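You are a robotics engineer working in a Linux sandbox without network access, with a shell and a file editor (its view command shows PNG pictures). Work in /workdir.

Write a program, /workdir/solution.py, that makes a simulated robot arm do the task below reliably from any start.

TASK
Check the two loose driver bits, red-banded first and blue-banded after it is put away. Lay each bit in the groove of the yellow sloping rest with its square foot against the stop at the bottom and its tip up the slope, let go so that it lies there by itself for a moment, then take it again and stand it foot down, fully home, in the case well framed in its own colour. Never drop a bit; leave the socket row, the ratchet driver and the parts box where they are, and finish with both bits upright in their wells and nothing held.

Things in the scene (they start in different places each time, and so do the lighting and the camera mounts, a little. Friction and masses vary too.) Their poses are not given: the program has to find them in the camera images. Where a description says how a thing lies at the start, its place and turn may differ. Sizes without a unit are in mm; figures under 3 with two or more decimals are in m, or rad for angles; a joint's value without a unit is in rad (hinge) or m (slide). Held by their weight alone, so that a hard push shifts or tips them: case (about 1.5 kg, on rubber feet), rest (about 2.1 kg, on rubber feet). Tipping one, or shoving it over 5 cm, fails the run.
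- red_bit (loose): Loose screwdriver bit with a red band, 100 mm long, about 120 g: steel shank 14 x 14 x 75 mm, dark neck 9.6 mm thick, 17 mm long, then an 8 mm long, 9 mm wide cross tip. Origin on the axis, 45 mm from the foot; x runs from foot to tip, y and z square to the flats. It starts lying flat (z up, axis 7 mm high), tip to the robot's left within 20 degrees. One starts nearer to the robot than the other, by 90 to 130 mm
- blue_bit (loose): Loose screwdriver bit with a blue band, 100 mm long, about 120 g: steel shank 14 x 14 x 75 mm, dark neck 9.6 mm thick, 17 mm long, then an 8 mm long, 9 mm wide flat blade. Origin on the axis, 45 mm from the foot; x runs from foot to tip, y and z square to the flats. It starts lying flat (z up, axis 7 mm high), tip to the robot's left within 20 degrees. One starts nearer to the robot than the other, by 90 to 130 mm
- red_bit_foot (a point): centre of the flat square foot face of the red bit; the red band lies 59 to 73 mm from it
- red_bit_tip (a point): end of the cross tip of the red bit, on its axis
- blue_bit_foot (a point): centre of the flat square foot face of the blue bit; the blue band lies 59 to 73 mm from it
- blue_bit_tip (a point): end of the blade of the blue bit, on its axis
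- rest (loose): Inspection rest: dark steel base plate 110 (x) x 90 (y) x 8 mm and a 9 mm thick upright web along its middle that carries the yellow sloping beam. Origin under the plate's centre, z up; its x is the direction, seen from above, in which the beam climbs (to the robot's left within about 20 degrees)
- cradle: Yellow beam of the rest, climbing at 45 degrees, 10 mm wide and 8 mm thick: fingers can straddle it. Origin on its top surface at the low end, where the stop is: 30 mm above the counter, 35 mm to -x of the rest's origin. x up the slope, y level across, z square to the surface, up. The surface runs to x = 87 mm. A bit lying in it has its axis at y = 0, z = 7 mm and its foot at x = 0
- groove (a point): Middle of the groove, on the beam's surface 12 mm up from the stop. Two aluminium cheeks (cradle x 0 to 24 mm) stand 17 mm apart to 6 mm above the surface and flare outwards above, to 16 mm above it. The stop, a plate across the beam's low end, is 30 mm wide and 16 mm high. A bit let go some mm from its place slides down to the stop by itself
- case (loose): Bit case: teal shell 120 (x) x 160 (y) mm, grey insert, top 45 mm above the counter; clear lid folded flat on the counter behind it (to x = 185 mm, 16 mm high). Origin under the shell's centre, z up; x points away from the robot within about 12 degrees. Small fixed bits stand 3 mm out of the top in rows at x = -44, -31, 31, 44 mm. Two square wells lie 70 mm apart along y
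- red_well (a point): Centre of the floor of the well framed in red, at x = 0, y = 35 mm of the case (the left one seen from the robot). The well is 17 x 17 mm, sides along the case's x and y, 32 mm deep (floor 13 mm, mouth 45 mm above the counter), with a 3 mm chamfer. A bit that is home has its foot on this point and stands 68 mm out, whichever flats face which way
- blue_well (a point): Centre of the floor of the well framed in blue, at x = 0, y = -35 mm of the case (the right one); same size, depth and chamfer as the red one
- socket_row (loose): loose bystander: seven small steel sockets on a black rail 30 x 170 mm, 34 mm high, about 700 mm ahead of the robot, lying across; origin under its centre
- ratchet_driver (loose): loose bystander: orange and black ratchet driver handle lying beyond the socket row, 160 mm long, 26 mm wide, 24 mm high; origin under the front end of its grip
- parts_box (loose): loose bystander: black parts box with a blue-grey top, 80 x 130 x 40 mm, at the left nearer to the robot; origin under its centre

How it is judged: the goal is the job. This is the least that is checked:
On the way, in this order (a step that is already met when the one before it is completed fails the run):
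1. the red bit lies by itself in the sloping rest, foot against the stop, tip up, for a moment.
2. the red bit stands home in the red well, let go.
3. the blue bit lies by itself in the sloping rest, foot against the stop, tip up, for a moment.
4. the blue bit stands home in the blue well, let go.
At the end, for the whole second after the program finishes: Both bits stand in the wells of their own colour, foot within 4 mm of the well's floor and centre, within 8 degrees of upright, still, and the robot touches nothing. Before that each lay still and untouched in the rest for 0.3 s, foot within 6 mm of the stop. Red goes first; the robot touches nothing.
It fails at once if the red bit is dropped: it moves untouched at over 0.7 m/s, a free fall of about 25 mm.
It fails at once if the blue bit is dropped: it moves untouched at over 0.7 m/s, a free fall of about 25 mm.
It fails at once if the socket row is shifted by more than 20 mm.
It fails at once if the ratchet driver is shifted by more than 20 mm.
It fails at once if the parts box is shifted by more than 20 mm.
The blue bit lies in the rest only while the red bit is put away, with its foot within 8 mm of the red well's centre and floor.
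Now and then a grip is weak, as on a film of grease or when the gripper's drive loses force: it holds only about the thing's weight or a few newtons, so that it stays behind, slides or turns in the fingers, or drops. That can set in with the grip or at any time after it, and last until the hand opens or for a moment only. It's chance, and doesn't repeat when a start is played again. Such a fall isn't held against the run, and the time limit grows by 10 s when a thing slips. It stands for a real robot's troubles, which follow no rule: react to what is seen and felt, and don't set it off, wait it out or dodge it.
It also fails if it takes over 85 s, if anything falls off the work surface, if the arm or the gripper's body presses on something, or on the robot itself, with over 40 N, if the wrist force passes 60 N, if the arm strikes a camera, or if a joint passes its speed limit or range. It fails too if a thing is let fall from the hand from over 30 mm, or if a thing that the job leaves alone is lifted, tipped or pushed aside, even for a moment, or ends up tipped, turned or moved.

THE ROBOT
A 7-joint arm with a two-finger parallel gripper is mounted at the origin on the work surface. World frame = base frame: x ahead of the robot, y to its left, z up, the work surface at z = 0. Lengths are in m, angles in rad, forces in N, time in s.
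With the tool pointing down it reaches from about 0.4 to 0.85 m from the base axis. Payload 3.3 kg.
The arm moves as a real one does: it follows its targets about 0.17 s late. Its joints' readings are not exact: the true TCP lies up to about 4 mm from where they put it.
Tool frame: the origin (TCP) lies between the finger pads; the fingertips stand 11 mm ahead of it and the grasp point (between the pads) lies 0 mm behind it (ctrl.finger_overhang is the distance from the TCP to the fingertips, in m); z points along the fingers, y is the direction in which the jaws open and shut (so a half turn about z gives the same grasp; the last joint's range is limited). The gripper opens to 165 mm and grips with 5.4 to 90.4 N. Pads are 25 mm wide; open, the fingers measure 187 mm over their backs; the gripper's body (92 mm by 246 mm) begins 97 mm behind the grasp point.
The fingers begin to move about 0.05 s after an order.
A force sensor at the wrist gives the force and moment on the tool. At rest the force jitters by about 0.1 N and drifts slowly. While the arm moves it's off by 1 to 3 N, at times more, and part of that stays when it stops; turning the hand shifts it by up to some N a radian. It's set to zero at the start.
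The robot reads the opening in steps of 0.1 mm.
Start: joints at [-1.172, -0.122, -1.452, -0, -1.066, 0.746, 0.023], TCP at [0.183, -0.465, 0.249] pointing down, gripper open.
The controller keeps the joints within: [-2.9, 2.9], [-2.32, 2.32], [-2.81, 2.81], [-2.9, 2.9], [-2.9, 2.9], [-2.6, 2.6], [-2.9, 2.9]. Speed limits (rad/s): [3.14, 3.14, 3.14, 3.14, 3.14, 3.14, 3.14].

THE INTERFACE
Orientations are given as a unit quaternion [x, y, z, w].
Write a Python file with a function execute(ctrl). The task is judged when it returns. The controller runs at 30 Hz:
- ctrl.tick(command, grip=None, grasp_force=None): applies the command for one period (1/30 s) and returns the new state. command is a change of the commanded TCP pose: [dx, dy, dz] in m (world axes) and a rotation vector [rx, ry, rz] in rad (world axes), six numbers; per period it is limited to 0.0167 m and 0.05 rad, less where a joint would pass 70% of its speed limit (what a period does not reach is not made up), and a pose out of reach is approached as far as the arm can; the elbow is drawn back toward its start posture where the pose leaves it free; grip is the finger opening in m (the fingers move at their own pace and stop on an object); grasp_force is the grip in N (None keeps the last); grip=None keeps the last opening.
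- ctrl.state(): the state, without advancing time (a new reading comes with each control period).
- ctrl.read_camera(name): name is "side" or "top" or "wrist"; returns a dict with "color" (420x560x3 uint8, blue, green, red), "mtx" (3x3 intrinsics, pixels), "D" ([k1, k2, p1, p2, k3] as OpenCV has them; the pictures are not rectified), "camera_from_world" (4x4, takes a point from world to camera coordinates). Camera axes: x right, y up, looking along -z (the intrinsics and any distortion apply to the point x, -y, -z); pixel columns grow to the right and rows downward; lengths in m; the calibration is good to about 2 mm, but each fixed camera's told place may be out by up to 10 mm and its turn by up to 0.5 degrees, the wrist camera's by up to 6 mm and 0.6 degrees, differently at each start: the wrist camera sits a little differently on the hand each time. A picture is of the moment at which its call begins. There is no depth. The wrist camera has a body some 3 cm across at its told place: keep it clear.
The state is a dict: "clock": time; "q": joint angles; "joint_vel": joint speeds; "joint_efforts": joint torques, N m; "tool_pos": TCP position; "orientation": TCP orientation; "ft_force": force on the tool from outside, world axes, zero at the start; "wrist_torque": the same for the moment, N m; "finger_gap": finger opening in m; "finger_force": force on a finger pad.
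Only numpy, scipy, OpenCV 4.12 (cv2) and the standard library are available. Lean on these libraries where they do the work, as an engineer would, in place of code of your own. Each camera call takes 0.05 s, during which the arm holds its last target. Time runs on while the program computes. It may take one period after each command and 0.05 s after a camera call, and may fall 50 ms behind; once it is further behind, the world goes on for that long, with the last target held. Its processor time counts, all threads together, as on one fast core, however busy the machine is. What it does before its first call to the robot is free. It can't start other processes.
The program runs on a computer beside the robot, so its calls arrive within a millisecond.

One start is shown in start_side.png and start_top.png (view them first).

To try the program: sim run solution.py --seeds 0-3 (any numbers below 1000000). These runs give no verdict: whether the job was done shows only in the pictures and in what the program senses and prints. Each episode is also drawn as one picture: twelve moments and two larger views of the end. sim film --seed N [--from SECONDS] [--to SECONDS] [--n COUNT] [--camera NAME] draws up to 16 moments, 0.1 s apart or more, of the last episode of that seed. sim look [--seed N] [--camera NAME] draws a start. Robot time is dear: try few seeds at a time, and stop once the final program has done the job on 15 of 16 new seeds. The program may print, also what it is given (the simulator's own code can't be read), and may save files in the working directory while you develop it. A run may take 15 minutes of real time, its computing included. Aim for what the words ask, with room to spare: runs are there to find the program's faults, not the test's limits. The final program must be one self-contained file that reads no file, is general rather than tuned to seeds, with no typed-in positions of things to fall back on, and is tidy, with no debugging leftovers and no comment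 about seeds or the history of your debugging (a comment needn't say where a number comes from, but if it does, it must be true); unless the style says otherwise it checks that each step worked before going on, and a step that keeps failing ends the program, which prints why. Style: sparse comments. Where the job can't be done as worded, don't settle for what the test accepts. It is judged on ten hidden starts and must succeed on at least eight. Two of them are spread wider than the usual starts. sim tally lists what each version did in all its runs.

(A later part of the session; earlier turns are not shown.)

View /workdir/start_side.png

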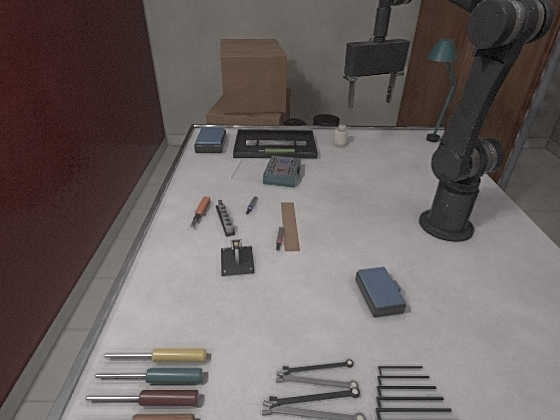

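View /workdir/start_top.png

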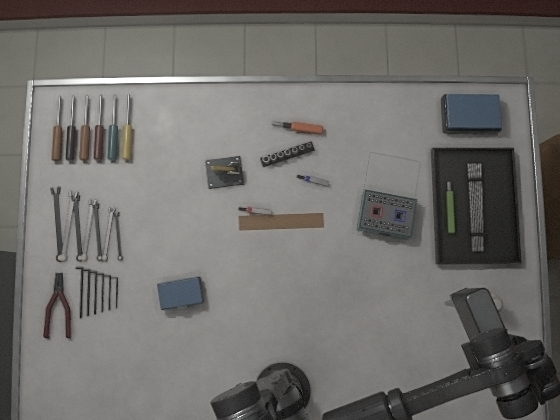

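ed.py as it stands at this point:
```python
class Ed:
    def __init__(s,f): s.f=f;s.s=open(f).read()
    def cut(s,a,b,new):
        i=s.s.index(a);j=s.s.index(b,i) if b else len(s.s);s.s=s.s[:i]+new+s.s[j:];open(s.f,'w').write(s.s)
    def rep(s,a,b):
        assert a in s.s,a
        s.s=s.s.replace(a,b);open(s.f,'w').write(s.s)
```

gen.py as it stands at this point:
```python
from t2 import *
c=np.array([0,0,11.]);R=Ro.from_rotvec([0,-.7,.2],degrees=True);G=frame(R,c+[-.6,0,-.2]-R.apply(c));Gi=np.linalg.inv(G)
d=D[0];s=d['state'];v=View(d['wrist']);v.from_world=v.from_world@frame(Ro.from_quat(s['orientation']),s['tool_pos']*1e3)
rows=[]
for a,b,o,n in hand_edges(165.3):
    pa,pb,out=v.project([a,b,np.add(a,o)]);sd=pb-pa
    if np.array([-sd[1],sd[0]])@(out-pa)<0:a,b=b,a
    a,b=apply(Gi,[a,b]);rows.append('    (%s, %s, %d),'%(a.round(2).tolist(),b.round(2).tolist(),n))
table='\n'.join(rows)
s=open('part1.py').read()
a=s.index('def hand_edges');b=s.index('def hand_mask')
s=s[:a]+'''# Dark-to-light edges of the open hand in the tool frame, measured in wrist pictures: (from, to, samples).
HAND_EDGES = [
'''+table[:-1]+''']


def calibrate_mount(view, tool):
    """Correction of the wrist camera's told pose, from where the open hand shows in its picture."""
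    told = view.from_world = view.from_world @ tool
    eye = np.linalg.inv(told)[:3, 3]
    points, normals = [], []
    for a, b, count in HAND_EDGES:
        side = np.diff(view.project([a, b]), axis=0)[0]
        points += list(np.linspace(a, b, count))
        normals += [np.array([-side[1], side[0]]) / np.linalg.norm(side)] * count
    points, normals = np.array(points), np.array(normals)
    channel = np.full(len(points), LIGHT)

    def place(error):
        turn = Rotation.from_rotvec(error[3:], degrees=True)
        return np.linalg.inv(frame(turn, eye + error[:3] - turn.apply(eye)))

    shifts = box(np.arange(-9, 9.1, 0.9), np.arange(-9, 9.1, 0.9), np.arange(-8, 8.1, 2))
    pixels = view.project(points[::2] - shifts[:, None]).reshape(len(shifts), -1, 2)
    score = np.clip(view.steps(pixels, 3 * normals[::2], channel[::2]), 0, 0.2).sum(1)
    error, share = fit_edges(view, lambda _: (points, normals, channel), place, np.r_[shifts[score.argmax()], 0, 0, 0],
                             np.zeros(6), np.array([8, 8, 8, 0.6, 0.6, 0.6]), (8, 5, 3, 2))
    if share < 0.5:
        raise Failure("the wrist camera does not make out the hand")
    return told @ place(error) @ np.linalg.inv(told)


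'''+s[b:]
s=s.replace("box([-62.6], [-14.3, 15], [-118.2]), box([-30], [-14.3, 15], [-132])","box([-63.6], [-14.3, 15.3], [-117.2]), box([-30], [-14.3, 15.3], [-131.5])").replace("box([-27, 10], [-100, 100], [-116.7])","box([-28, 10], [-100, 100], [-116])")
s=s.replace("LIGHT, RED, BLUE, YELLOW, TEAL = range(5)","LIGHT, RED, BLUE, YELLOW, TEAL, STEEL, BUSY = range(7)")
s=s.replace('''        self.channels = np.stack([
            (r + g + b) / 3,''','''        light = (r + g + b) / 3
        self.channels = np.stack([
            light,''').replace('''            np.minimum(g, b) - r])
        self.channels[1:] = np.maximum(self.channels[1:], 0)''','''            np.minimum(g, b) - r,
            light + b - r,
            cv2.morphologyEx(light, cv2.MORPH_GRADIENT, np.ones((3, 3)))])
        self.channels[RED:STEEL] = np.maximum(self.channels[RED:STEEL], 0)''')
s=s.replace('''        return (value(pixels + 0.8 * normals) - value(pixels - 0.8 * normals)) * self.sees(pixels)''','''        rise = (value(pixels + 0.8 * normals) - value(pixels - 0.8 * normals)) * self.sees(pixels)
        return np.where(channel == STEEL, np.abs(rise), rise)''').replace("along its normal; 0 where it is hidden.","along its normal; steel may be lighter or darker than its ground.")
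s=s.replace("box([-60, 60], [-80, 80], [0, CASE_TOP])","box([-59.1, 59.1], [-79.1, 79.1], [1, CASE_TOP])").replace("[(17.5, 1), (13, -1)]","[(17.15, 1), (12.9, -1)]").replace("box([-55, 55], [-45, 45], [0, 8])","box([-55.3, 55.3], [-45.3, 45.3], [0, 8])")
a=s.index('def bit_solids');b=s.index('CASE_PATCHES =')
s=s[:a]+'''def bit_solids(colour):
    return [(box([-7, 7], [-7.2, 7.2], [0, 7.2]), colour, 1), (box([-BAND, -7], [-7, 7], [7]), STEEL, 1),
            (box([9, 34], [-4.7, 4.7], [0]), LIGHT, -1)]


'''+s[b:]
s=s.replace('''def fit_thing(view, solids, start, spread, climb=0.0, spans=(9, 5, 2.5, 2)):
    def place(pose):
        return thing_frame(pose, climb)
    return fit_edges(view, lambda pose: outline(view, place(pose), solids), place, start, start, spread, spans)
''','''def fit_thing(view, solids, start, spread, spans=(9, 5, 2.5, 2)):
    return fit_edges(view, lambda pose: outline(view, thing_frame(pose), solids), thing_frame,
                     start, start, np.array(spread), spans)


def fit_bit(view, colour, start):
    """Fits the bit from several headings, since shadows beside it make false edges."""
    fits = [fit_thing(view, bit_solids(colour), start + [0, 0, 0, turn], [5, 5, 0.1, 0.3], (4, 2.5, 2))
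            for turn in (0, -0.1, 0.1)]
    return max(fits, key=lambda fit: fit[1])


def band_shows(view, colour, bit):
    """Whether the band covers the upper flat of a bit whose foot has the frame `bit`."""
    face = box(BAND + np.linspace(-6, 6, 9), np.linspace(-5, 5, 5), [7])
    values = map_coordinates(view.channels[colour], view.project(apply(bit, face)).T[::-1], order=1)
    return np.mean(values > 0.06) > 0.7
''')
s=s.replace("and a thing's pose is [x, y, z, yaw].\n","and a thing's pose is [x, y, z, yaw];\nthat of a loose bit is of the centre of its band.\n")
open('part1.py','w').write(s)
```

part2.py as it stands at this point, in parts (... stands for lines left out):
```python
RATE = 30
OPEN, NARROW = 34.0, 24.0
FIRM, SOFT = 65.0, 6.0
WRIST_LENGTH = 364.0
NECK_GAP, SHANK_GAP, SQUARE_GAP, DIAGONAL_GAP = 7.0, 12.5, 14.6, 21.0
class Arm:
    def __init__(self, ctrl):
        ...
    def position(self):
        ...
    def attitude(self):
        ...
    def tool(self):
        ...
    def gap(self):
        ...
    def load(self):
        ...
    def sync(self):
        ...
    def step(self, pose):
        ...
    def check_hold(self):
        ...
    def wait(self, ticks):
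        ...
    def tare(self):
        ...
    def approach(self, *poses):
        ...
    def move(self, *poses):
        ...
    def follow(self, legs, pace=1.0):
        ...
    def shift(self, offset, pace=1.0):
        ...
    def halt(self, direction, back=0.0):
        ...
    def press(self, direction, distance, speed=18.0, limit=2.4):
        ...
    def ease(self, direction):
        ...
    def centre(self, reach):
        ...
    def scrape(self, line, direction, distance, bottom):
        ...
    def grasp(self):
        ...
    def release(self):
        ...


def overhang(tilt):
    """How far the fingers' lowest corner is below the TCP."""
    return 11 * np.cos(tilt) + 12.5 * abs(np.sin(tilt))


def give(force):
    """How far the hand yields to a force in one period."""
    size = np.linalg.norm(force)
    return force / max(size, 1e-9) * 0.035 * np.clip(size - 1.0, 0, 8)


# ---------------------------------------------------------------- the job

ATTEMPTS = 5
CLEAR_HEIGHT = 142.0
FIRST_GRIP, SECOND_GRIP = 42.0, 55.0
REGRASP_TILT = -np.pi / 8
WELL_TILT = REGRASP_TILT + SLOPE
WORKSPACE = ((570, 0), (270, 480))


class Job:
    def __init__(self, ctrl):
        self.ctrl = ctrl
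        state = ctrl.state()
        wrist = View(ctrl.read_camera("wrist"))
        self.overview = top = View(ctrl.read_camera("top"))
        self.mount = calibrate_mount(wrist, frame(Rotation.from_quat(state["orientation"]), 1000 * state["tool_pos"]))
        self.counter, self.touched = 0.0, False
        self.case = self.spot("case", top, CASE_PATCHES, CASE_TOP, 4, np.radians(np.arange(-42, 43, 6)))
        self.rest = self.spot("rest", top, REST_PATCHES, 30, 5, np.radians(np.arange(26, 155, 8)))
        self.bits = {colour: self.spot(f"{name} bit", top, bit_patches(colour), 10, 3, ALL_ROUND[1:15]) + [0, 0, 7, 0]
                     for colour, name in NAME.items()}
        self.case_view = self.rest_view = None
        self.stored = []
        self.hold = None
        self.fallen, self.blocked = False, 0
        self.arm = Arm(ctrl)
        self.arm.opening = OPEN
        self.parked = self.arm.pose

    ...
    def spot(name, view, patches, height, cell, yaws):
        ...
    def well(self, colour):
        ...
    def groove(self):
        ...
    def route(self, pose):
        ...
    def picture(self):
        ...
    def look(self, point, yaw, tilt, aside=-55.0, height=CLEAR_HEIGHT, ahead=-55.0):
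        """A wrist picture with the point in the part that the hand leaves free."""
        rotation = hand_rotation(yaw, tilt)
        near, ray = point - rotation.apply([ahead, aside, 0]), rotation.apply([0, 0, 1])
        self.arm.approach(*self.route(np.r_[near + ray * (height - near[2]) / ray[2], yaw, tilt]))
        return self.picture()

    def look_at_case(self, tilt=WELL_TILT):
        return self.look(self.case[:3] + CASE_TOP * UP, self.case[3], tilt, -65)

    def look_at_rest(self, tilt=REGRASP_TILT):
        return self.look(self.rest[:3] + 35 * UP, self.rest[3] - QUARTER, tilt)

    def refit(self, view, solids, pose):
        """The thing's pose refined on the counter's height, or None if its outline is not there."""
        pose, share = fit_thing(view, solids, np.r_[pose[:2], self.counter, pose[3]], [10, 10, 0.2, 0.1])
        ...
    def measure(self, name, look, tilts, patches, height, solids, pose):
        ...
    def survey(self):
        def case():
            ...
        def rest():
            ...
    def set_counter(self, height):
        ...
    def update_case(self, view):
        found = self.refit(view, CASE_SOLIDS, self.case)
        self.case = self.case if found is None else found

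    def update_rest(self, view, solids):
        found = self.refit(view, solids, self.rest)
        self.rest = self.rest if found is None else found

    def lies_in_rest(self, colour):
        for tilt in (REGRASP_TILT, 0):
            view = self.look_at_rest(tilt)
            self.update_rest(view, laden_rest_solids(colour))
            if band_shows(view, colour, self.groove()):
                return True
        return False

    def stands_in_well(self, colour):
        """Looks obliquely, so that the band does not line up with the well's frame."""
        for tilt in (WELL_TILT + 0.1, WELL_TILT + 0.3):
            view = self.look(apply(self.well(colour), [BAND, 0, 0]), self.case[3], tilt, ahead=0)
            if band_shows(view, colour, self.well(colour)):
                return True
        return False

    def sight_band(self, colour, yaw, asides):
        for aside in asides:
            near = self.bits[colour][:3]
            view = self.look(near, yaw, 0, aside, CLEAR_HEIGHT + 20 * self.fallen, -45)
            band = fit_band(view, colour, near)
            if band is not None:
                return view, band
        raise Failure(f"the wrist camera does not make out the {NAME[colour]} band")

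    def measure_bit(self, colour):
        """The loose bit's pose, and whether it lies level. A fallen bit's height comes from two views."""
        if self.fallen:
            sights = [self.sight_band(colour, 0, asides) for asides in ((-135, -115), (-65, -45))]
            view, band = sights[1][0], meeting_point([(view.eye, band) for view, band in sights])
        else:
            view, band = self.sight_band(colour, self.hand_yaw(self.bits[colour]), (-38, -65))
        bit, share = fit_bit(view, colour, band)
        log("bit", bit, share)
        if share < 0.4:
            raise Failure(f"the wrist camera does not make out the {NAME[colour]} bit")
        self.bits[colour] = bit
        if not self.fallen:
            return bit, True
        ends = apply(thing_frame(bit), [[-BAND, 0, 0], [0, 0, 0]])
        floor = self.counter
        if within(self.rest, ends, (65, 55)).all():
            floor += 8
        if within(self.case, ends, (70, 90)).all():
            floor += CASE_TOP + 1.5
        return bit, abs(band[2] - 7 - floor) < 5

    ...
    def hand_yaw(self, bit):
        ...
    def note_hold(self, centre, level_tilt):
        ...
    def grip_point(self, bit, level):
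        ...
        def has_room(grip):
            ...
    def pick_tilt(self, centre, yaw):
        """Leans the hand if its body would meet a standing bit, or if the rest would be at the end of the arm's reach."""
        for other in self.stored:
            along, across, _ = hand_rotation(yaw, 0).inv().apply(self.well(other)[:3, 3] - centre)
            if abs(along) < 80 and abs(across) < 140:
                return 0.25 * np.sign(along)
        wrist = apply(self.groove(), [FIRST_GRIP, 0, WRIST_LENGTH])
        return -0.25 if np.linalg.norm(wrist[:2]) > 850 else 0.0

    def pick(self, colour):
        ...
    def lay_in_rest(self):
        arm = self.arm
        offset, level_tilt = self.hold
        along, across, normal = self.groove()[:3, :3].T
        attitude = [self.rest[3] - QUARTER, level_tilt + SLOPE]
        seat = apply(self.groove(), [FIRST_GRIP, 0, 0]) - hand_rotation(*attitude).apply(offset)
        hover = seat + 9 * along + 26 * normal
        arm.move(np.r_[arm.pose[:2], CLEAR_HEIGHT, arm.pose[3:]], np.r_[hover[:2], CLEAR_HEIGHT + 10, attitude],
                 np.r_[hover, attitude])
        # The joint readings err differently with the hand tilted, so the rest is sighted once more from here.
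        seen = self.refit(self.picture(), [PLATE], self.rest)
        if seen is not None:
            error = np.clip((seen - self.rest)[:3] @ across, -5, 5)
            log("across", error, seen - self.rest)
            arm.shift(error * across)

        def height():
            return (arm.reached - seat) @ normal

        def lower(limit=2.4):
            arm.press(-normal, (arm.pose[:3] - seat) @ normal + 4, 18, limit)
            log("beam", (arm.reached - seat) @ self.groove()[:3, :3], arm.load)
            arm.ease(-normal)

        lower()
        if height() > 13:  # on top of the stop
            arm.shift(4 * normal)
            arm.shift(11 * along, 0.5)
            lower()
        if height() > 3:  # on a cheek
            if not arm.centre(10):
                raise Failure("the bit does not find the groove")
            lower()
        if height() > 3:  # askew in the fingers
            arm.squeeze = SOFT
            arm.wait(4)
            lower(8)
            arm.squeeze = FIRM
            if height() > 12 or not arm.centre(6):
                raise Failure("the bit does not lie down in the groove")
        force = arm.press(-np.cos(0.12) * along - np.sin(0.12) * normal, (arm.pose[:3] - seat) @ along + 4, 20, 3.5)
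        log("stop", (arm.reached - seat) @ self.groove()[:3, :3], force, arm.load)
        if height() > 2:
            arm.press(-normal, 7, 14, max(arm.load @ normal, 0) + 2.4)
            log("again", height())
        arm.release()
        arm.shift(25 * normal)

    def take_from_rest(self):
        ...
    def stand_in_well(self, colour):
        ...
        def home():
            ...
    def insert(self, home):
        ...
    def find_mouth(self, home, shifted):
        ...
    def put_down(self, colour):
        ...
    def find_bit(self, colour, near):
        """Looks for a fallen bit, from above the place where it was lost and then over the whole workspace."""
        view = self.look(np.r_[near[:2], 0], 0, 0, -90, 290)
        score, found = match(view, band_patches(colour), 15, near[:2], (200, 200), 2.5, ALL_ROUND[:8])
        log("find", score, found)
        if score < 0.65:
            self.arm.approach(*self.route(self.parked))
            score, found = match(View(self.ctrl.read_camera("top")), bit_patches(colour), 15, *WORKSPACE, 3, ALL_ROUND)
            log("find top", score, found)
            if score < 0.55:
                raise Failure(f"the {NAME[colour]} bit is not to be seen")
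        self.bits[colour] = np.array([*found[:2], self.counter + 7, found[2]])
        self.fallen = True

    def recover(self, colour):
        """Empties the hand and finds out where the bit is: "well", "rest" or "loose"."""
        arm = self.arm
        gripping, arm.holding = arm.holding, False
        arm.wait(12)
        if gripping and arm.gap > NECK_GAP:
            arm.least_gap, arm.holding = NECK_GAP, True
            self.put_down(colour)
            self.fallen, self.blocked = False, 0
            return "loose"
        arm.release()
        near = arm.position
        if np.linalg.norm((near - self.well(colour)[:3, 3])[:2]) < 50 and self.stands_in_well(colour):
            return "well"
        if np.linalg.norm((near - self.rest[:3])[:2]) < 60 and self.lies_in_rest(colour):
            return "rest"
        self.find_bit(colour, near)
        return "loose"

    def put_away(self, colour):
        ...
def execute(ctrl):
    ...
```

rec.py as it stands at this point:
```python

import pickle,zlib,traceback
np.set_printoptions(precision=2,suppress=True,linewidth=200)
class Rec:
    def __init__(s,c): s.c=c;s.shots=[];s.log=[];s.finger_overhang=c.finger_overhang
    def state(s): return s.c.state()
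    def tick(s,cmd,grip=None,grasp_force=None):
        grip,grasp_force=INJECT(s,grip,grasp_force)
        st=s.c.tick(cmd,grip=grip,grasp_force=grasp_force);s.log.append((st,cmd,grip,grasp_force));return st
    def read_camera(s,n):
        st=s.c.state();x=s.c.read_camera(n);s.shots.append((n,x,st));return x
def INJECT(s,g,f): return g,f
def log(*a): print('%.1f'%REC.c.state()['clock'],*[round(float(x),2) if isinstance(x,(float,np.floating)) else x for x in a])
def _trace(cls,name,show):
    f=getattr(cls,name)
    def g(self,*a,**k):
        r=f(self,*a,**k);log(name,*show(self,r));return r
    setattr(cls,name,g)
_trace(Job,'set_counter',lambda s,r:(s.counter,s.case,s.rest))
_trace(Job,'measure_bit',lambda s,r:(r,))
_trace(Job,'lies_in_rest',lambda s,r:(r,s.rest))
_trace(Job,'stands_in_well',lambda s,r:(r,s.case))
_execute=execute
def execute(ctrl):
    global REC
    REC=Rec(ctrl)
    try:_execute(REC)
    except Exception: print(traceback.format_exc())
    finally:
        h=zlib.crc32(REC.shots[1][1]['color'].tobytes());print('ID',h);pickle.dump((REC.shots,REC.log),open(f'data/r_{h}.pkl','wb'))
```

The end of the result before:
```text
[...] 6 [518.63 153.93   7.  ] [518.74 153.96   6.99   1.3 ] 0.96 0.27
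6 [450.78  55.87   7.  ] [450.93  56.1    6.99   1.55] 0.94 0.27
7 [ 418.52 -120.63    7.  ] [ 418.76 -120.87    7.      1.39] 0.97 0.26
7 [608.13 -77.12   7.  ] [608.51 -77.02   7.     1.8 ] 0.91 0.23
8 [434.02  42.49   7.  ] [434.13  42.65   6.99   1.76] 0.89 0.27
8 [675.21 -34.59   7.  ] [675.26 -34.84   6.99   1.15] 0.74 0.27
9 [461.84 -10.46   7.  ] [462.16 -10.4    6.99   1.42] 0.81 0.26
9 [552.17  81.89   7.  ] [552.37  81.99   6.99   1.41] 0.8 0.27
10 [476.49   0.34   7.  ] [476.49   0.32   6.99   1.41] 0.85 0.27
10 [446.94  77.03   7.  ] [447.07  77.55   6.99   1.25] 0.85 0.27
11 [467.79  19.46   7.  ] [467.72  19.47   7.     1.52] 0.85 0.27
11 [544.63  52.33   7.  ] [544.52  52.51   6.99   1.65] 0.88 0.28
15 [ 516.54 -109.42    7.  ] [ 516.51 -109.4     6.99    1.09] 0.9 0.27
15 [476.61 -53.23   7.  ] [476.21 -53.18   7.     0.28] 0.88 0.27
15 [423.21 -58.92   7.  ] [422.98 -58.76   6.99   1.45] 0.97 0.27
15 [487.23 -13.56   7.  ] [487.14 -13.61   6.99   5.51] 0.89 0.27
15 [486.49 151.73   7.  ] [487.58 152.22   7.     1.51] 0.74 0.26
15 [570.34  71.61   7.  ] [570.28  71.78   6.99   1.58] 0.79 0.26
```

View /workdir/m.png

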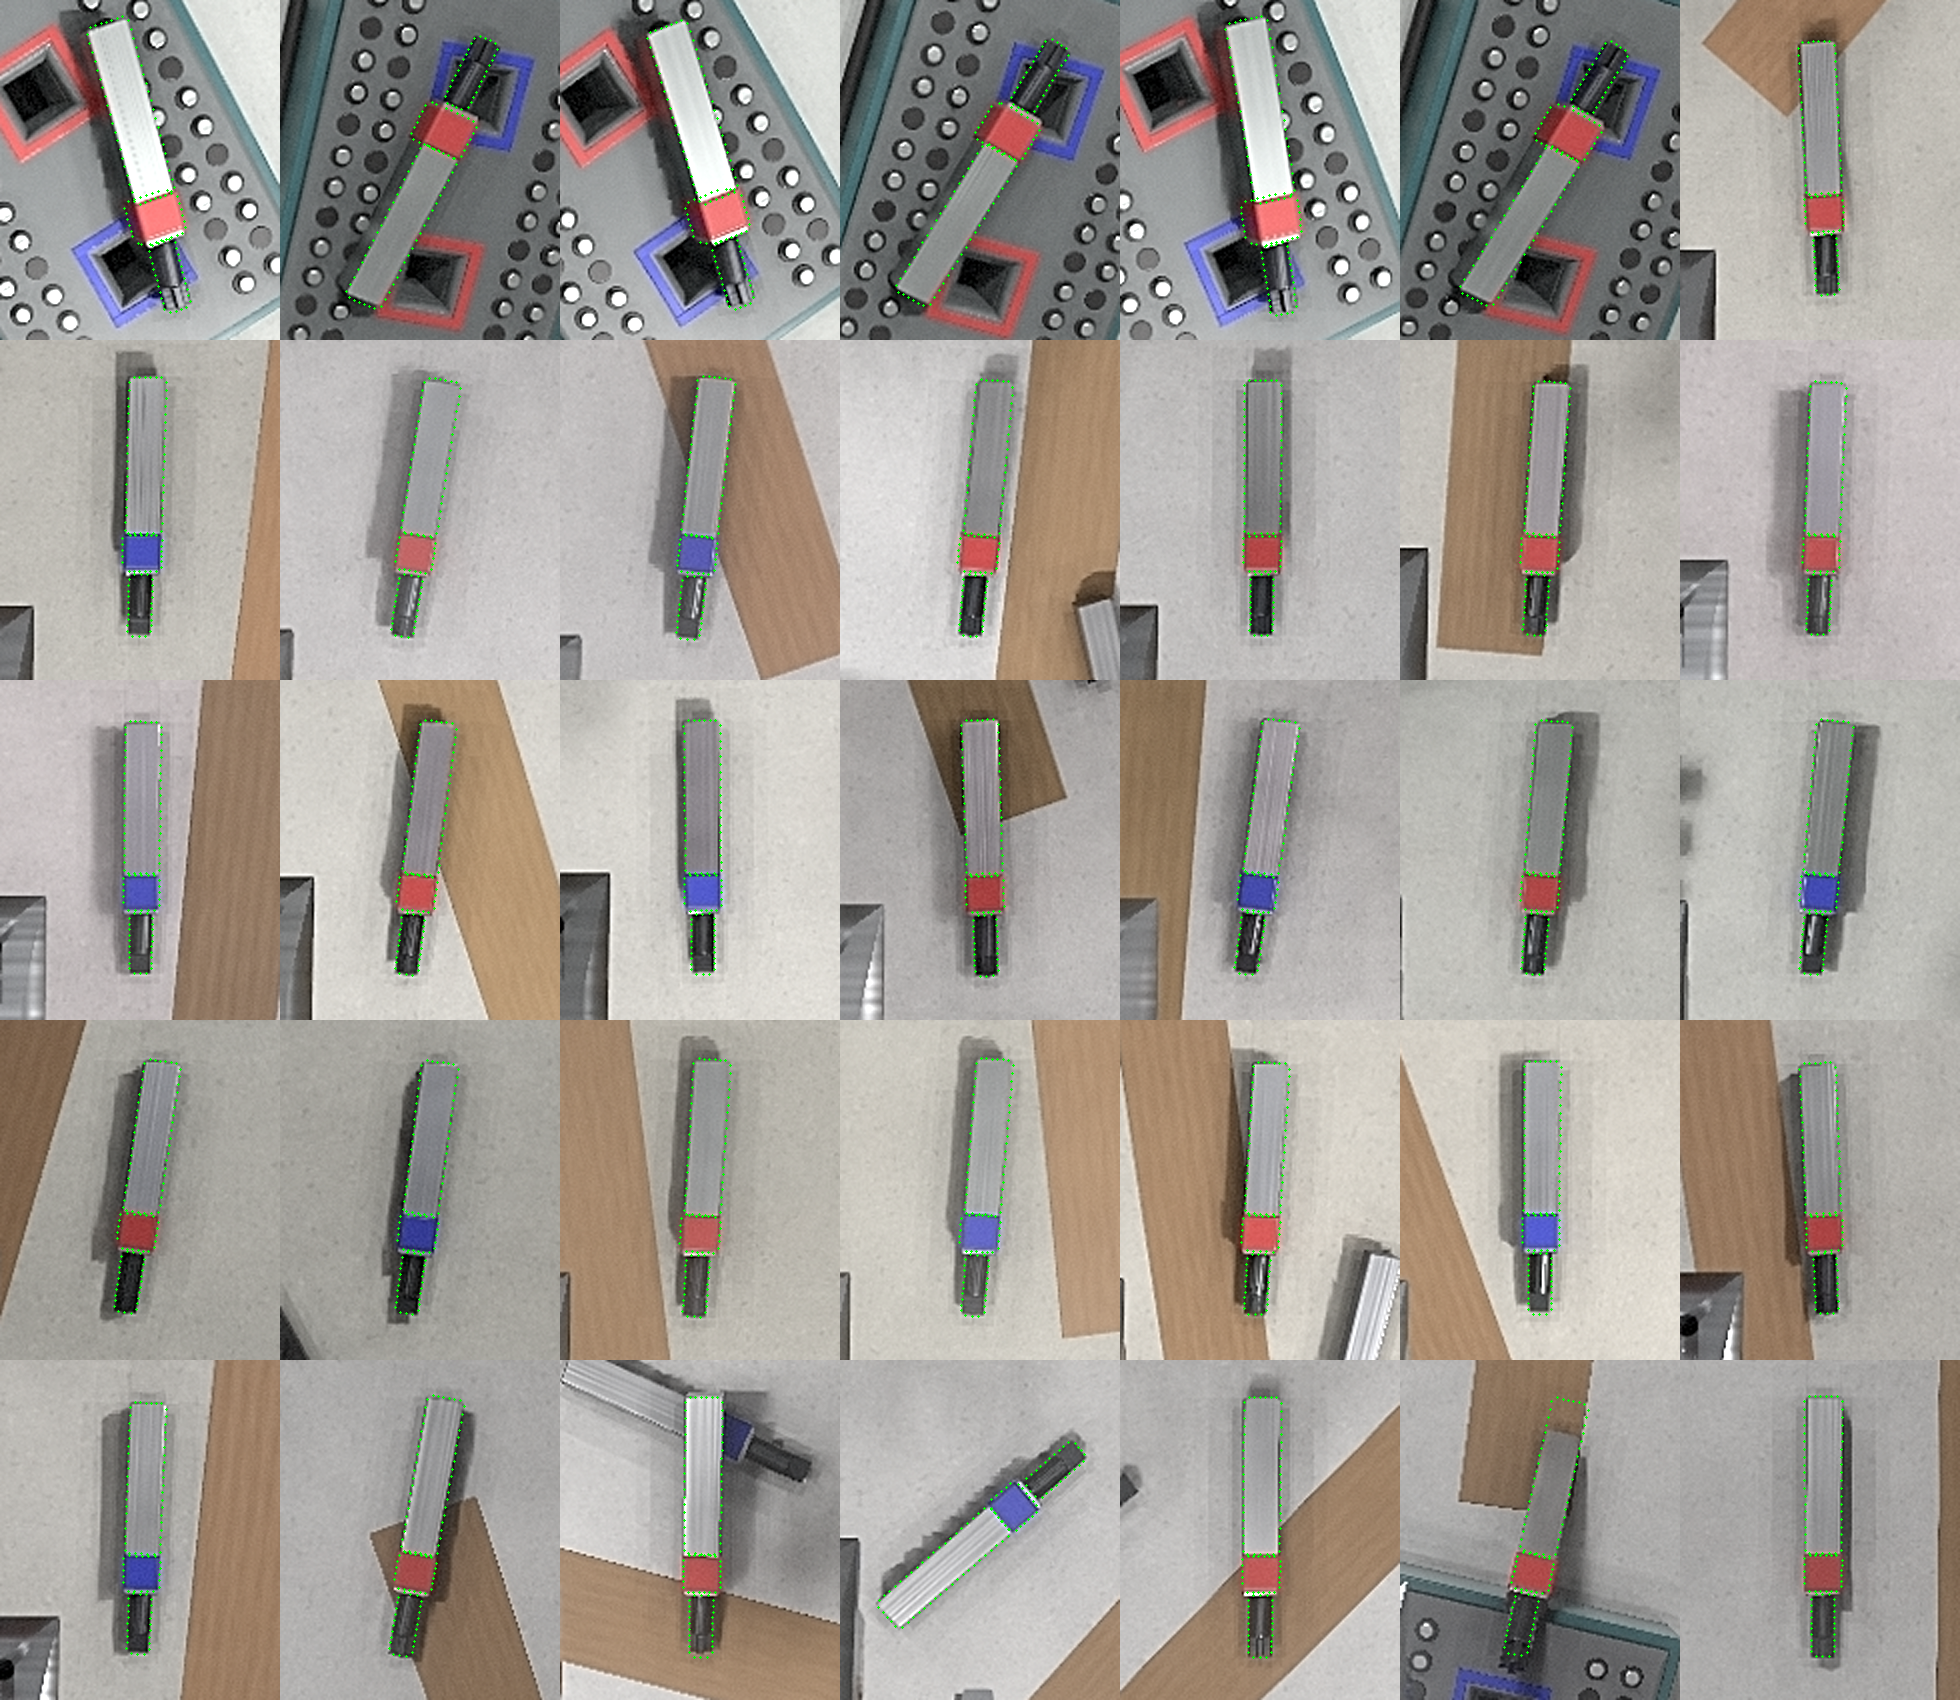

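```bash
cd /workdir; python3 - <<'E'
from ed import *
e=Ed('part1.py')
e.cut("def fit_band","def fit_bit",'''def fit_band(view, colour, start):
    return fit_thing(view, bit_solids(colour)[:1], start, [5, 5, 0.1, 0.3], (4, 3, 2.5))[0]


''')
e=Ed('part2.py')
e.rep('''            band = fit_band(view, colour, near)
            if band is not None:
                return view, band
''','''            score, (x, y, turn) = match(view, band_patches(colour), near[2] + 5, near[:2], (42, 42), 1.5, ALL_ROUND[:8])
            if score > 0.55:
                return view, fit_band(view, colour, np.array([x, y, near[2], turn]))
''')
e.cut("            sights = [self.sight_band","        log(\"bit\"",'''            views, bands = zip(*[self.sight_band(colour, 0, asides) for asides in ((-125, -105), (-55, -35))])
            for _ in range(2):
                band = meeting_point([(view.eye, seen[:3]) for view, seen in zip(views, bands)])
                bands = [fit_band(view, colour, np.r_[band, seen[3]]) for view, seen in zip(views, bands)]
            view, band = views[1], bands[1]
        else:
            view, band = self.sight_band(colour, self.hand_yaw(self.bits[colour]), (-38, -65))
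        bit, share = fit_bit(view, colour, band[:3])
''')
e.rep("if score < 0.65:","if score < 0.78:")
e.rep("REGRASP_TILT = -np.pi / 8\nWELL_TILT = REGRASP_TILT + SLOPE\n","REGRASP_TILTS = np.radians([-22.5, -36, -9])\nEASY_REACH = 850.0\n")
e.rep('''        self.case_view = self.rest_view = None''','''        self.regrasp_tilt = min(REGRASP_TILTS, key=lambda tilt: max(
            EASY_REACH, wrist_radius(self.rest, self.rest[3] - QUARTER, tilt),
            wrist_radius(self.well(BLUE)[:3, 3], self.case[3], tilt + SLOPE)))
        self.well_tilt = self.regrasp_tilt + SLOPE
        self.case_view = self.rest_view = None''')
e.rep("def give(force):",'''def wrist_radius(point, yaw, tilt):
    return np.linalg.norm(point[:2] - hand_rotation(yaw, tilt).apply([0, 0, WRIST_LENGTH])[:2])


def give(force):''')
e.rep('''        wrist = apply(self.groove(), [FIRST_GRIP, 0, WRIST_LENGTH])
        return -0.25 if np.linalg.norm(wrist[:2]) > 850 else 0.0''','''        return -0.25 if wrist_radius(self.rest, self.rest[3] - QUARTER, SLOPE) > EASY_REACH else 0.0''')
e.rep("tilt=WELL_TILT)","tilt)");e.rep("tilt=REGRASP_TILT)","tilt)")
e.cut("    def lies_in_rest","    def sight_band",'''    def lies_in_rest(self, colour, looks=2):
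        for tilt in (self.regrasp_tilt, self.regrasp_tilt + 0.3)[:looks]:
            view = self.look_at_rest(tilt)
            self.update_rest(view, laden_rest_solids(colour))
            if band_shows(view, colour, self.groove()):
                return True
        return False

    def stands_in_well(self, colour, looks=2):
        """Looks obliquely, so that the band does not line up with the well's frame."""
        well = self.well(colour)
        return any(band_shows(self.look(apply(well, [BAND, 0, 0]), self.case[3], tilt, ahead=0), colour, well)
                   for tilt in (0.5, 0.7)[:looks])

''')
e.rep("and self.stands_in_well(colour):","and self.stands_in_well(colour, 1):");e.rep("and self.lies_in_rest(colour):","and self.lies_in_rest(colour, 1):")
e.rep("WELL_TILT","self.well_tilt")
import re
e.s=re.sub(r"REGRASP_TILT\b","self.regrasp_tilt",e.s);e.rep("height() > 3:","height() > 4.2:")
e.rep("force = arm.press(-np.cos","arm.press(-np.cos");e.rep("[:3, :3], force, arm.load)","[:3, :3], arm.load)")
E
cat > go.sh <<'E'
cat part1.py part2.py | grep -v '^ *log(' > solution.py; cat part1.py part2.py rec.py $2 > dev.py; sim run dev.py --seeds $1 > o.txt; grep -v '^      \|drawn\|measure_bit\|case moved' o.txt
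awk '/^seed [0-9]+: /{s=$2;sub(":","",s)} /ID /{print "mv data/r_"$2".pkl data/run"s".pkl"}' o.txt | sh
E
sed -i 's/^    f=getattr(cls,name)/    f=getattr(cls,name)/' rec.py
sh go.sh 12 t_rec.py; sh go.sh 13-20
```

```text
seed 12: ran (52.49 s, 0.46 s of it while the program computed)
  peaks (forces smoothed over 0.04 s; joint_speed as a share of its limit): {'wrist_N': 10.48, 'joint_speed': 0.58}
  printed:
    6.6 bit [ 520.83 -152.74    6.99    1.45] 0.81
    9.0 set_counter -1.53 [ 610.29 -294.13   -1.33   -0.16] [476.17 174.13  -1.52   1.37]
    10.3 PLACE case [ 628.06 -296.96   43.67] 2.74
    red bit, try 1: test
    20.4 stands_in_well False [ 610.29 -294.13   -1.33   -0.16]
    21.5 find 0.96 [ 612.01 -319.28    1.26]
    23.7 bit [ 618.69 -317.35   50.04    4.31] 0.89
    30.7 PLACE plate [443.82 180.64   6.48] -0.1
    red bit, try 2: test
    38.5 lies_in_rest False [476.38 173.2   -1.55   1.38]
    39.6 find 0.96 [445.46 205.11   0.  ]
    41.5 bit [445.22 205.58  13.23   1.48] 0.96
    48.0 across -0.97 [ 1.92  4.72  0.06 -0.01]
    49.9 beam [ 8.74 -0.83 -2.33] [-2.79 -7.3   7.78]
    50.6 stop [ 3.48 -0.4  -0.54] [1.51 4.12 4.4 ]
    Traceback (most recent call last):
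    SystemError
    
    ID 4094911173
1 run
seed 13: ran (55.93 s, 0.53 s of it while the program computed)
  peaks (forces smoothed over 0.04 s; joint_speed as a share of its limit): {'wrist_N': 11.13, 'joint_speed': 0.54}
  printed:
    7.6 bit [526.16 -51.52   6.99   0.86] 0.95
    10.0 set_counter -1.45 [ 639.39 -278.67   -1.11   -0.2 ] [612.54 333.51  -1.39   1.42]
    13.6 across -0.77 [ 0.62 -1.03 -0.04  0.  ]
    15.4 beam [ 8.66 -0.45 -1.25] [-1.22 -0.76  2.76]
    16.4 stop [-3.   -0.17 -1.59] [0.11 1.27 2.7 ]
    19.4 lies_in_rest True [612.58 333.06  -1.45   1.42]
    21.7 regrasp [-0.13  0.39  0.01] 13.69 [-0.43 -0.16  2.16]
    28.5 well [-0.34 -0.13  0.79] True [0.01 0.23 9.35]
    30.3 stands_in_well True [ 639.85 -278.67   -1.28   -0.2 ]
    31.9 bit [616.4   53.05   6.99   1.26] 0.83
    37.7 across -0.65 [1.21 3.7  0.01 0.01]
    39.5 beam [ 8.55 -0.33 -1.38] [-1.28 -1.22  3.39]
    40.4 stop [2.32 0.02 1.19] [1.03 4.4  3.35]
    43.4 lies_in_rest True [612.56 333.07  -1.48   1.42]
    45.7 regrasp [-0.11  0.39  0.05] 13.69 [-0.3  -0.2   2.36]
    52.7 well [-0.36 -0.17  0.95] True [-0.21  0.14  9.84]
    54.6 stands_in_well True [ 640.11 -278.26   -1.39   -0.2 ]
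    ID 2069043472
seed 14: ran (52.64 s, 0.24 s of it while the program computed)
  peaks (forces smoothed over 0.04 s; joint_speed as a share of its limit): {'wrist_N': 11.54, 'joint_speed': 0.43}
  printed:
    6.5 bit [526.64 105.87   6.99   1.52] 0.9
    8.9 set_counter -1.51 [ 586.65 -330.15   -1.25    0.09] [618.74 254.4   -1.48   1.78]
    12.1 across -1.36 [ 0.65  3.44 -0.01  0.  ]
    13.8 beam [ 8.81 -0.99 -0.32] [-0.51 -6.4   7.04]
    14.8 stop [ 1.78 -0.51  1.86] [-0.07  2.52  3.43]
    17.5 lies_in_rest True [618.43 253.59  -1.52   1.78]
    19.2 regrasp [ 0.06  0.06 -0.92] 13.69 [-0.38 -0.09  0.75]
    25.8 well [-0.46  0.35  1.06] True [-0.47  0.46  6.93]
    27.7 stands_in_well True [ 587.17 -330.     -1.3     0.09]
    29.6 bit [602.6   53.25   6.99   1.85] 0.82
    35.3 across -1.84 [1.   4.13 0.06 0.01]
    37.1 beam [ 8.82 -1.47 -0.81] [-0.26 -6.2   7.76]
    38.0 stop [ 2.5  -1.02  1.27] [0.91 3.06 3.92]
    40.6 lies_in_rest True [618.32 253.44  -1.5    1.78]
    42.4 regrasp [-0.06  0.06 -0.81] 13.69 [-0.41 -0.12  1.11]
    49.2 well [-0.46  0.35  1.11] True [0.43 0.41 6.98]
    51.3 stands_in_well True [ 586.86 -329.7    -1.4     0.09]
    ID 1260715406
seed 15: ran (51.21 s, 0.34 s of it while the program computed)
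  peaks (forces smoothed over 0.04 s; joint_speed as a share of its limit): {'wrist_N': 13.51, 'joint_speed': 0.49}
  printed:
    6.7 bit [ 516.57 -109.5     6.99    1.09] 0.89
    9.2 set_counter -1.5 [495.13 241.37  -1.3   -0.07] [ 628.   -235.04   -1.49    1.29]
    12.4 across -1.08 [ 1.82  2.47  0.04 -0.  ]
    14.1 beam [ 8.92 -1.09  0.26] [-2.3  -3.36  4.51]
    15.0 stop [ 1.58 -0.82  2.1 ] [1.93 1.65 3.28]
    15.4 again 0.28
    18.0 lies_in_rest True [ 627.91 -235.38   -1.49    1.3 ]
    19.7 regrasp [ 0.54 -0.33  0.43] 13.69 [-0.39  0.64  2.67]
    26.3 well [0.1  0.05 1.2 ] True [-2.13 -3.92 12.55]
    28.0 stands_in_well True [495.19 241.03  -1.31  -0.07]
    29.3 bit [423.36 -58.35   6.99   1.45] 0.88
    34.9 across -1.08 [ 1.91  2.83  0.05 -0.01]
    36.6 beam [ 8.88 -1.08  0.08] [-2.24 -3.34  4.64]
    37.5 stop [ 1.95 -0.67  1.86] [2.07 2.06 4.22]
    40.0 lies_in_rest True [ 627.7  -235.7    -1.51    1.29]
    41.8 regrasp [ 0.53 -0.48  0.34] 13.69 [-0.53  0.6   3.17]
    48.2 well [ 0.05 -0.01  1.04] True [-2.33 -1.51 10.89]
    49.9 stands_in_well True [495.36 241.73  -1.3   -0.06]
    ID 3184131767
seed 16: ran (52.97 s, 0.27 s of it while the program computed)
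  peaks (forces smoothed over 0.04 s; joint_speed as a share of its limit): {'wrist_N': 13.13, 'joint_speed': 0.44}
  printed:
    6.4 bit [563.34  70.81   6.99   1.81] 0.8
    8.8 set_counter -1.53 [ 642.09 -244.6    -1.15    0.14] [591.16 245.34  -1.51   1.48]
    12.1 across -1.22 [ 1.57  3.65 -0.05  0.  ]
    13.9 beam [ 8.67 -0.69 -0.94] [-2.66 -8.53  8.58]
    14.8 stop [ 2.47 -0.99  1.76] [1.5  2.48 4.81]
    17.8 lies_in_rest True [590.93 244.73  -1.52   1.47]
    19.5 regrasp [ 0.09 -0.15 -0.61] 13.69 [2.04 1.34 2.95]
    25.9 well [-0.52  0.21  0.88] True [-0.66 -0.24  5.5 ]
    27.8 stands_in_well True [ 642.47 -244.48   -1.36    0.14]
    29.8 bit [448.3  121.57   6.99   1.91] 0.85
    35.5 across -1.39 [ 1.81  4.26 -0.02  0.  ]
    37.3 beam [ 8.66 -0.86 -1.32] [-3.04 -8.51  9.37]
    38.2 stop [ 2.65 -1.29  1.4 ] [1.14 3.34 4.76]
    41.2 lies_in_rest True [590.93 244.76  -1.51   1.47]
    42.9 regrasp [ 0.11 -0.15 -0.64] 13.69 [2.02 0.33 3.01]
    49.5 well [-0.52  0.13  0.84] True [-0.12  0.31  9.87]
    51.7 stands_in_well True [ 642.24 -244.78   -1.32    0.14]
    ID 1034989980
seed 17: ran (51.33 s, 0.26 s of it while the program computed)
  peaks (forces smoothed over 0.04 s; joint_speed as a share of its limit): {'wrist_N': 12.9, 'joint_speed': 0.65}
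  printed:
    6.0 bit [483.86  -0.66   6.99   0.99] 0.94
    8.7 set_counter -1.43 [431.54 225.77  -1.07   0.04] [ 559.46 -237.62   -1.38    1.48]
    12.0 across -1.43 [1.63 2.29 0.   0.01]
    13.7 beam [ 9.36 -2.34  1.02] [-1.64 -3.83  4.59]
    14.6 stop [ 0.85 -2.3   2.7 ] [1.38 1.88 4.45]
    15.1 again 1.08
    17.7 lies_in_rest True [ 558.66 -238.12   -1.48    1.48]
    19.4 regrasp [ 0.98 -1.38 -0.35] 13.69 [-0.13  0.35  2.45]
    26.0 well [1.11 0.62 1.41] True [-2.12 -3.38 13.76]
    27.7 stands_in_well True [431.75 225.66  -1.32   0.04]
    29.2 bit [669.11 -55.     6.99   1.28] 0.99
    35.1 across -2.2 [2.46 2.87 0.1  0.01]
    36.9 beam [ 9.38 -3.1   0.07] [-1.76 -4.41  5.71]
    37.7 stop [ 2.34 -3.36  1.61] [2.12 2.58 4.23]
    40.3 lies_in_rest True [ 558.75 -238.25   -1.44    1.49]
    42.0 regrasp [ 0.95 -1.39 -0.33] 13.69 [0.06 0.58 2.32]
    48.3 well [0.97 0.54 1.51] True [-0.52 -0.96  7.99]
    50.0 stands_in_well True [431.51 226.44  -1.36   0.05]
    ID 794807879
seed 18: ran (55.03 s, 0.29 s of it while the program computed)
  peaks (forces smoothed over 0.04 s; joint_speed as a share of its limit): {'wrist_N': 15.48, 'joint_speed': 0.49}
  printed:
    5.6 bit [591.65 157.61   6.99   1.68] 0.9
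    8.0 set_counter -1.45 [ 433.98 -194.71   -1.11    0.03] [518.93 235.59  -1.44   1.32]
    11.4 across -1.22 [ 2.2   3.62 -0.04  0.  ]
    13.3 beam [ 8.94 -1.24 -1.27] [ -5.16 -11.63  12.45]
    14.1 stop [ 2.5  -0.96  1.07] [1.41 3.27 3.84]
    16.8 lies_in_rest True [518.79 235.15  -1.45   1.32]
    18.7 regrasp [ 0.14 -0.51  0.32] 13.92 [ 0.25 -0.2   1.35]
    23.5 well [-0.01 -0.09 32.87] True [-0.53 -0.35  9.27]
    24.2 scrape 0 -7 free [-0.24  3.98 33.1 ] [-1.16 -2.77  4.84]
    25.2 scrape 0 32 blocked [-0.04 -5.09 31.7 ] [0.16 2.69 1.48]
    25.8   scrape free [-0.46 -1.3  27.06] [ 0.15 -1.4   1.14]
    25.9   scrape sunk [-0.58 -1.7  26.91] [-0.17 -0.19  0.35]
    27.8 bed [-0.05 -0.06  1.17] [ 0.98 -0.28  1.29]
    30.9 stands_in_well True [ 434.46 -194.68   -1.23    0.03]
    32.4 bit [486.29  46.9    6.99   1.61] 0.95
    38.4 across -1.3 [ 2.42  4.17 -0.04  0.  ]
    40.2 beam [ 8.93 -1.32 -1.36] [ -4.72 -11.31  11.82]
    41.0 stop [ 3.03 -1.05  1.04] [1.78 4.19 4.27]
    43.9 lies_in_rest True [518.8  235.07  -1.45   1.32]
    45.6 regrasp [ 0.14 -0.52  0.22] 13.69 [-0.2   0.33  1.04]
    52.0 well [-0.02 -0.11  0.8 ] True [-0.09 -0.02  8.51]
    53.7 stands_in_well True [ 434.21 -194.15   -1.37    0.04]
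    ID 3900837428
seed 19: ran (52.93 s, 0.26 s of it while the program computed)
  peaks (forces smoothed over 0.04 s; joint_speed as a share of its limit): {'wrist_N': 13.95, 'joint_speed': 0.52}
  printed:
    6.5 bit [599.3   35.69   6.99   1.75] 0.82
    8.9 set_counter -1.51 [ 607.08 -259.65   -1.31    0.01] [596.15 281.8   -1.53   1.3 ]
    12.3 across -0.52 [ 1.41  3.1  -0.04 -0.  ]
    14.2 beam [ 8.61 -0.27 -0.86] [ -4.15 -10.32  11.57]
    15.0 stop [2.44 0.05 1.63] [1.65 2.64 1.72]
    18.0 lies_in_rest True [596.52 281.17  -1.54   1.3 ]
    19.9 regrasp [-0.32  0.68  0.69] 13.69 [ 0.2 -0.5 -0.8]
    26.4 well [-0.3  -0.1   0.55] True [-0.36  0.18  6.67]
    28.2 stands_in_well True [ 607.34 -260.12   -1.35    0.01]
    29.7 bit [462.37 -38.96   6.99   1.3 ] 0.7
    35.5 across 0.05 [ 0.93  3.53 -0.01 -0.  ]
    37.3 beam [ 8.65  0.29 -1.07] [-1.4  -2.4   4.31]
    38.1 stop [ 2.38  0.72 -0.19] [0.72 3.41 3.65]
    41.1 lies_in_rest True [596.61 281.28  -1.55   1.3 ]
    43.0 regrasp [-0.38  0.71  0.73] 13.69 [-0.17 -0.39 -1.29]
    49.7 well [-0.3  -0.12  0.79] True [-0.22  0.11  9.59]
    51.6 stands_in_well True [ 607.78 -259.98   -1.38    0.01]
    ID 3920054621
seed 20: ran (49.91 s, 0.41 s of it while the program computed)
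  peaks (forces smoothed over 0.04 s; joint_speed as a share of its limit): {'wrist_N': 13.44, 'joint_speed': 0.52}
  printed:
    5.7 bit [513.72 -39.1    6.99   1.47] 0.94
    8.1 set_counter -1.51 [ 407.35 -311.68   -1.21    0.2 ] [431.1  173.36  -1.46   1.58]
    11.2 across -1.85 [1.8  4.3  0.04 0.  ]
    13.0 beam [ 9.2  -2.08 -0.53] [-2.4  -9.67 10.22]
    13.9 stop [ 3.44 -1.16  0.92] [1.03 3.67 4.43]
    16.4 lies_in_rest True [430.34 172.39  -1.52   1.58]
    18.2 regrasp [ 0.52 -0.52 -0.12] 13.69 [-0.23  0.23  2.18]
    24.4 well [0.2  0.41 0.97] True [ 0.31 -0.91  9.56]
    26.1 stands_in_well True [ 407.95 -311.7    -1.37    0.2 ]
    27.5 bit [ 621.29 -125.48    6.99    1.59] 0.87
    33.5 across -2.63 [2.58 5.43 0.07 0.01]
    35.4 beam [ 9.19 -2.87 -1.67] [-2.8  -9.6   9.87]
    36.1 stop [ 4.55 -1.87 -0.18] [-0.22  1.08  4.09]
    38.7 lies_in_rest True [430.39 172.31  -1.51   1.58]
    40.4 regrasp [ 0.54 -0.5  -0.13] 13.69 [-0.31 -0.12  2.02]
    46.9 well [0.16 0.41 0.94] True [-0.7  -0.73  8.73]
    48.6 stands_in_well True [ 407.5  -311.49   -1.4     0.2 ]
    ID 1497344939
8 run
```

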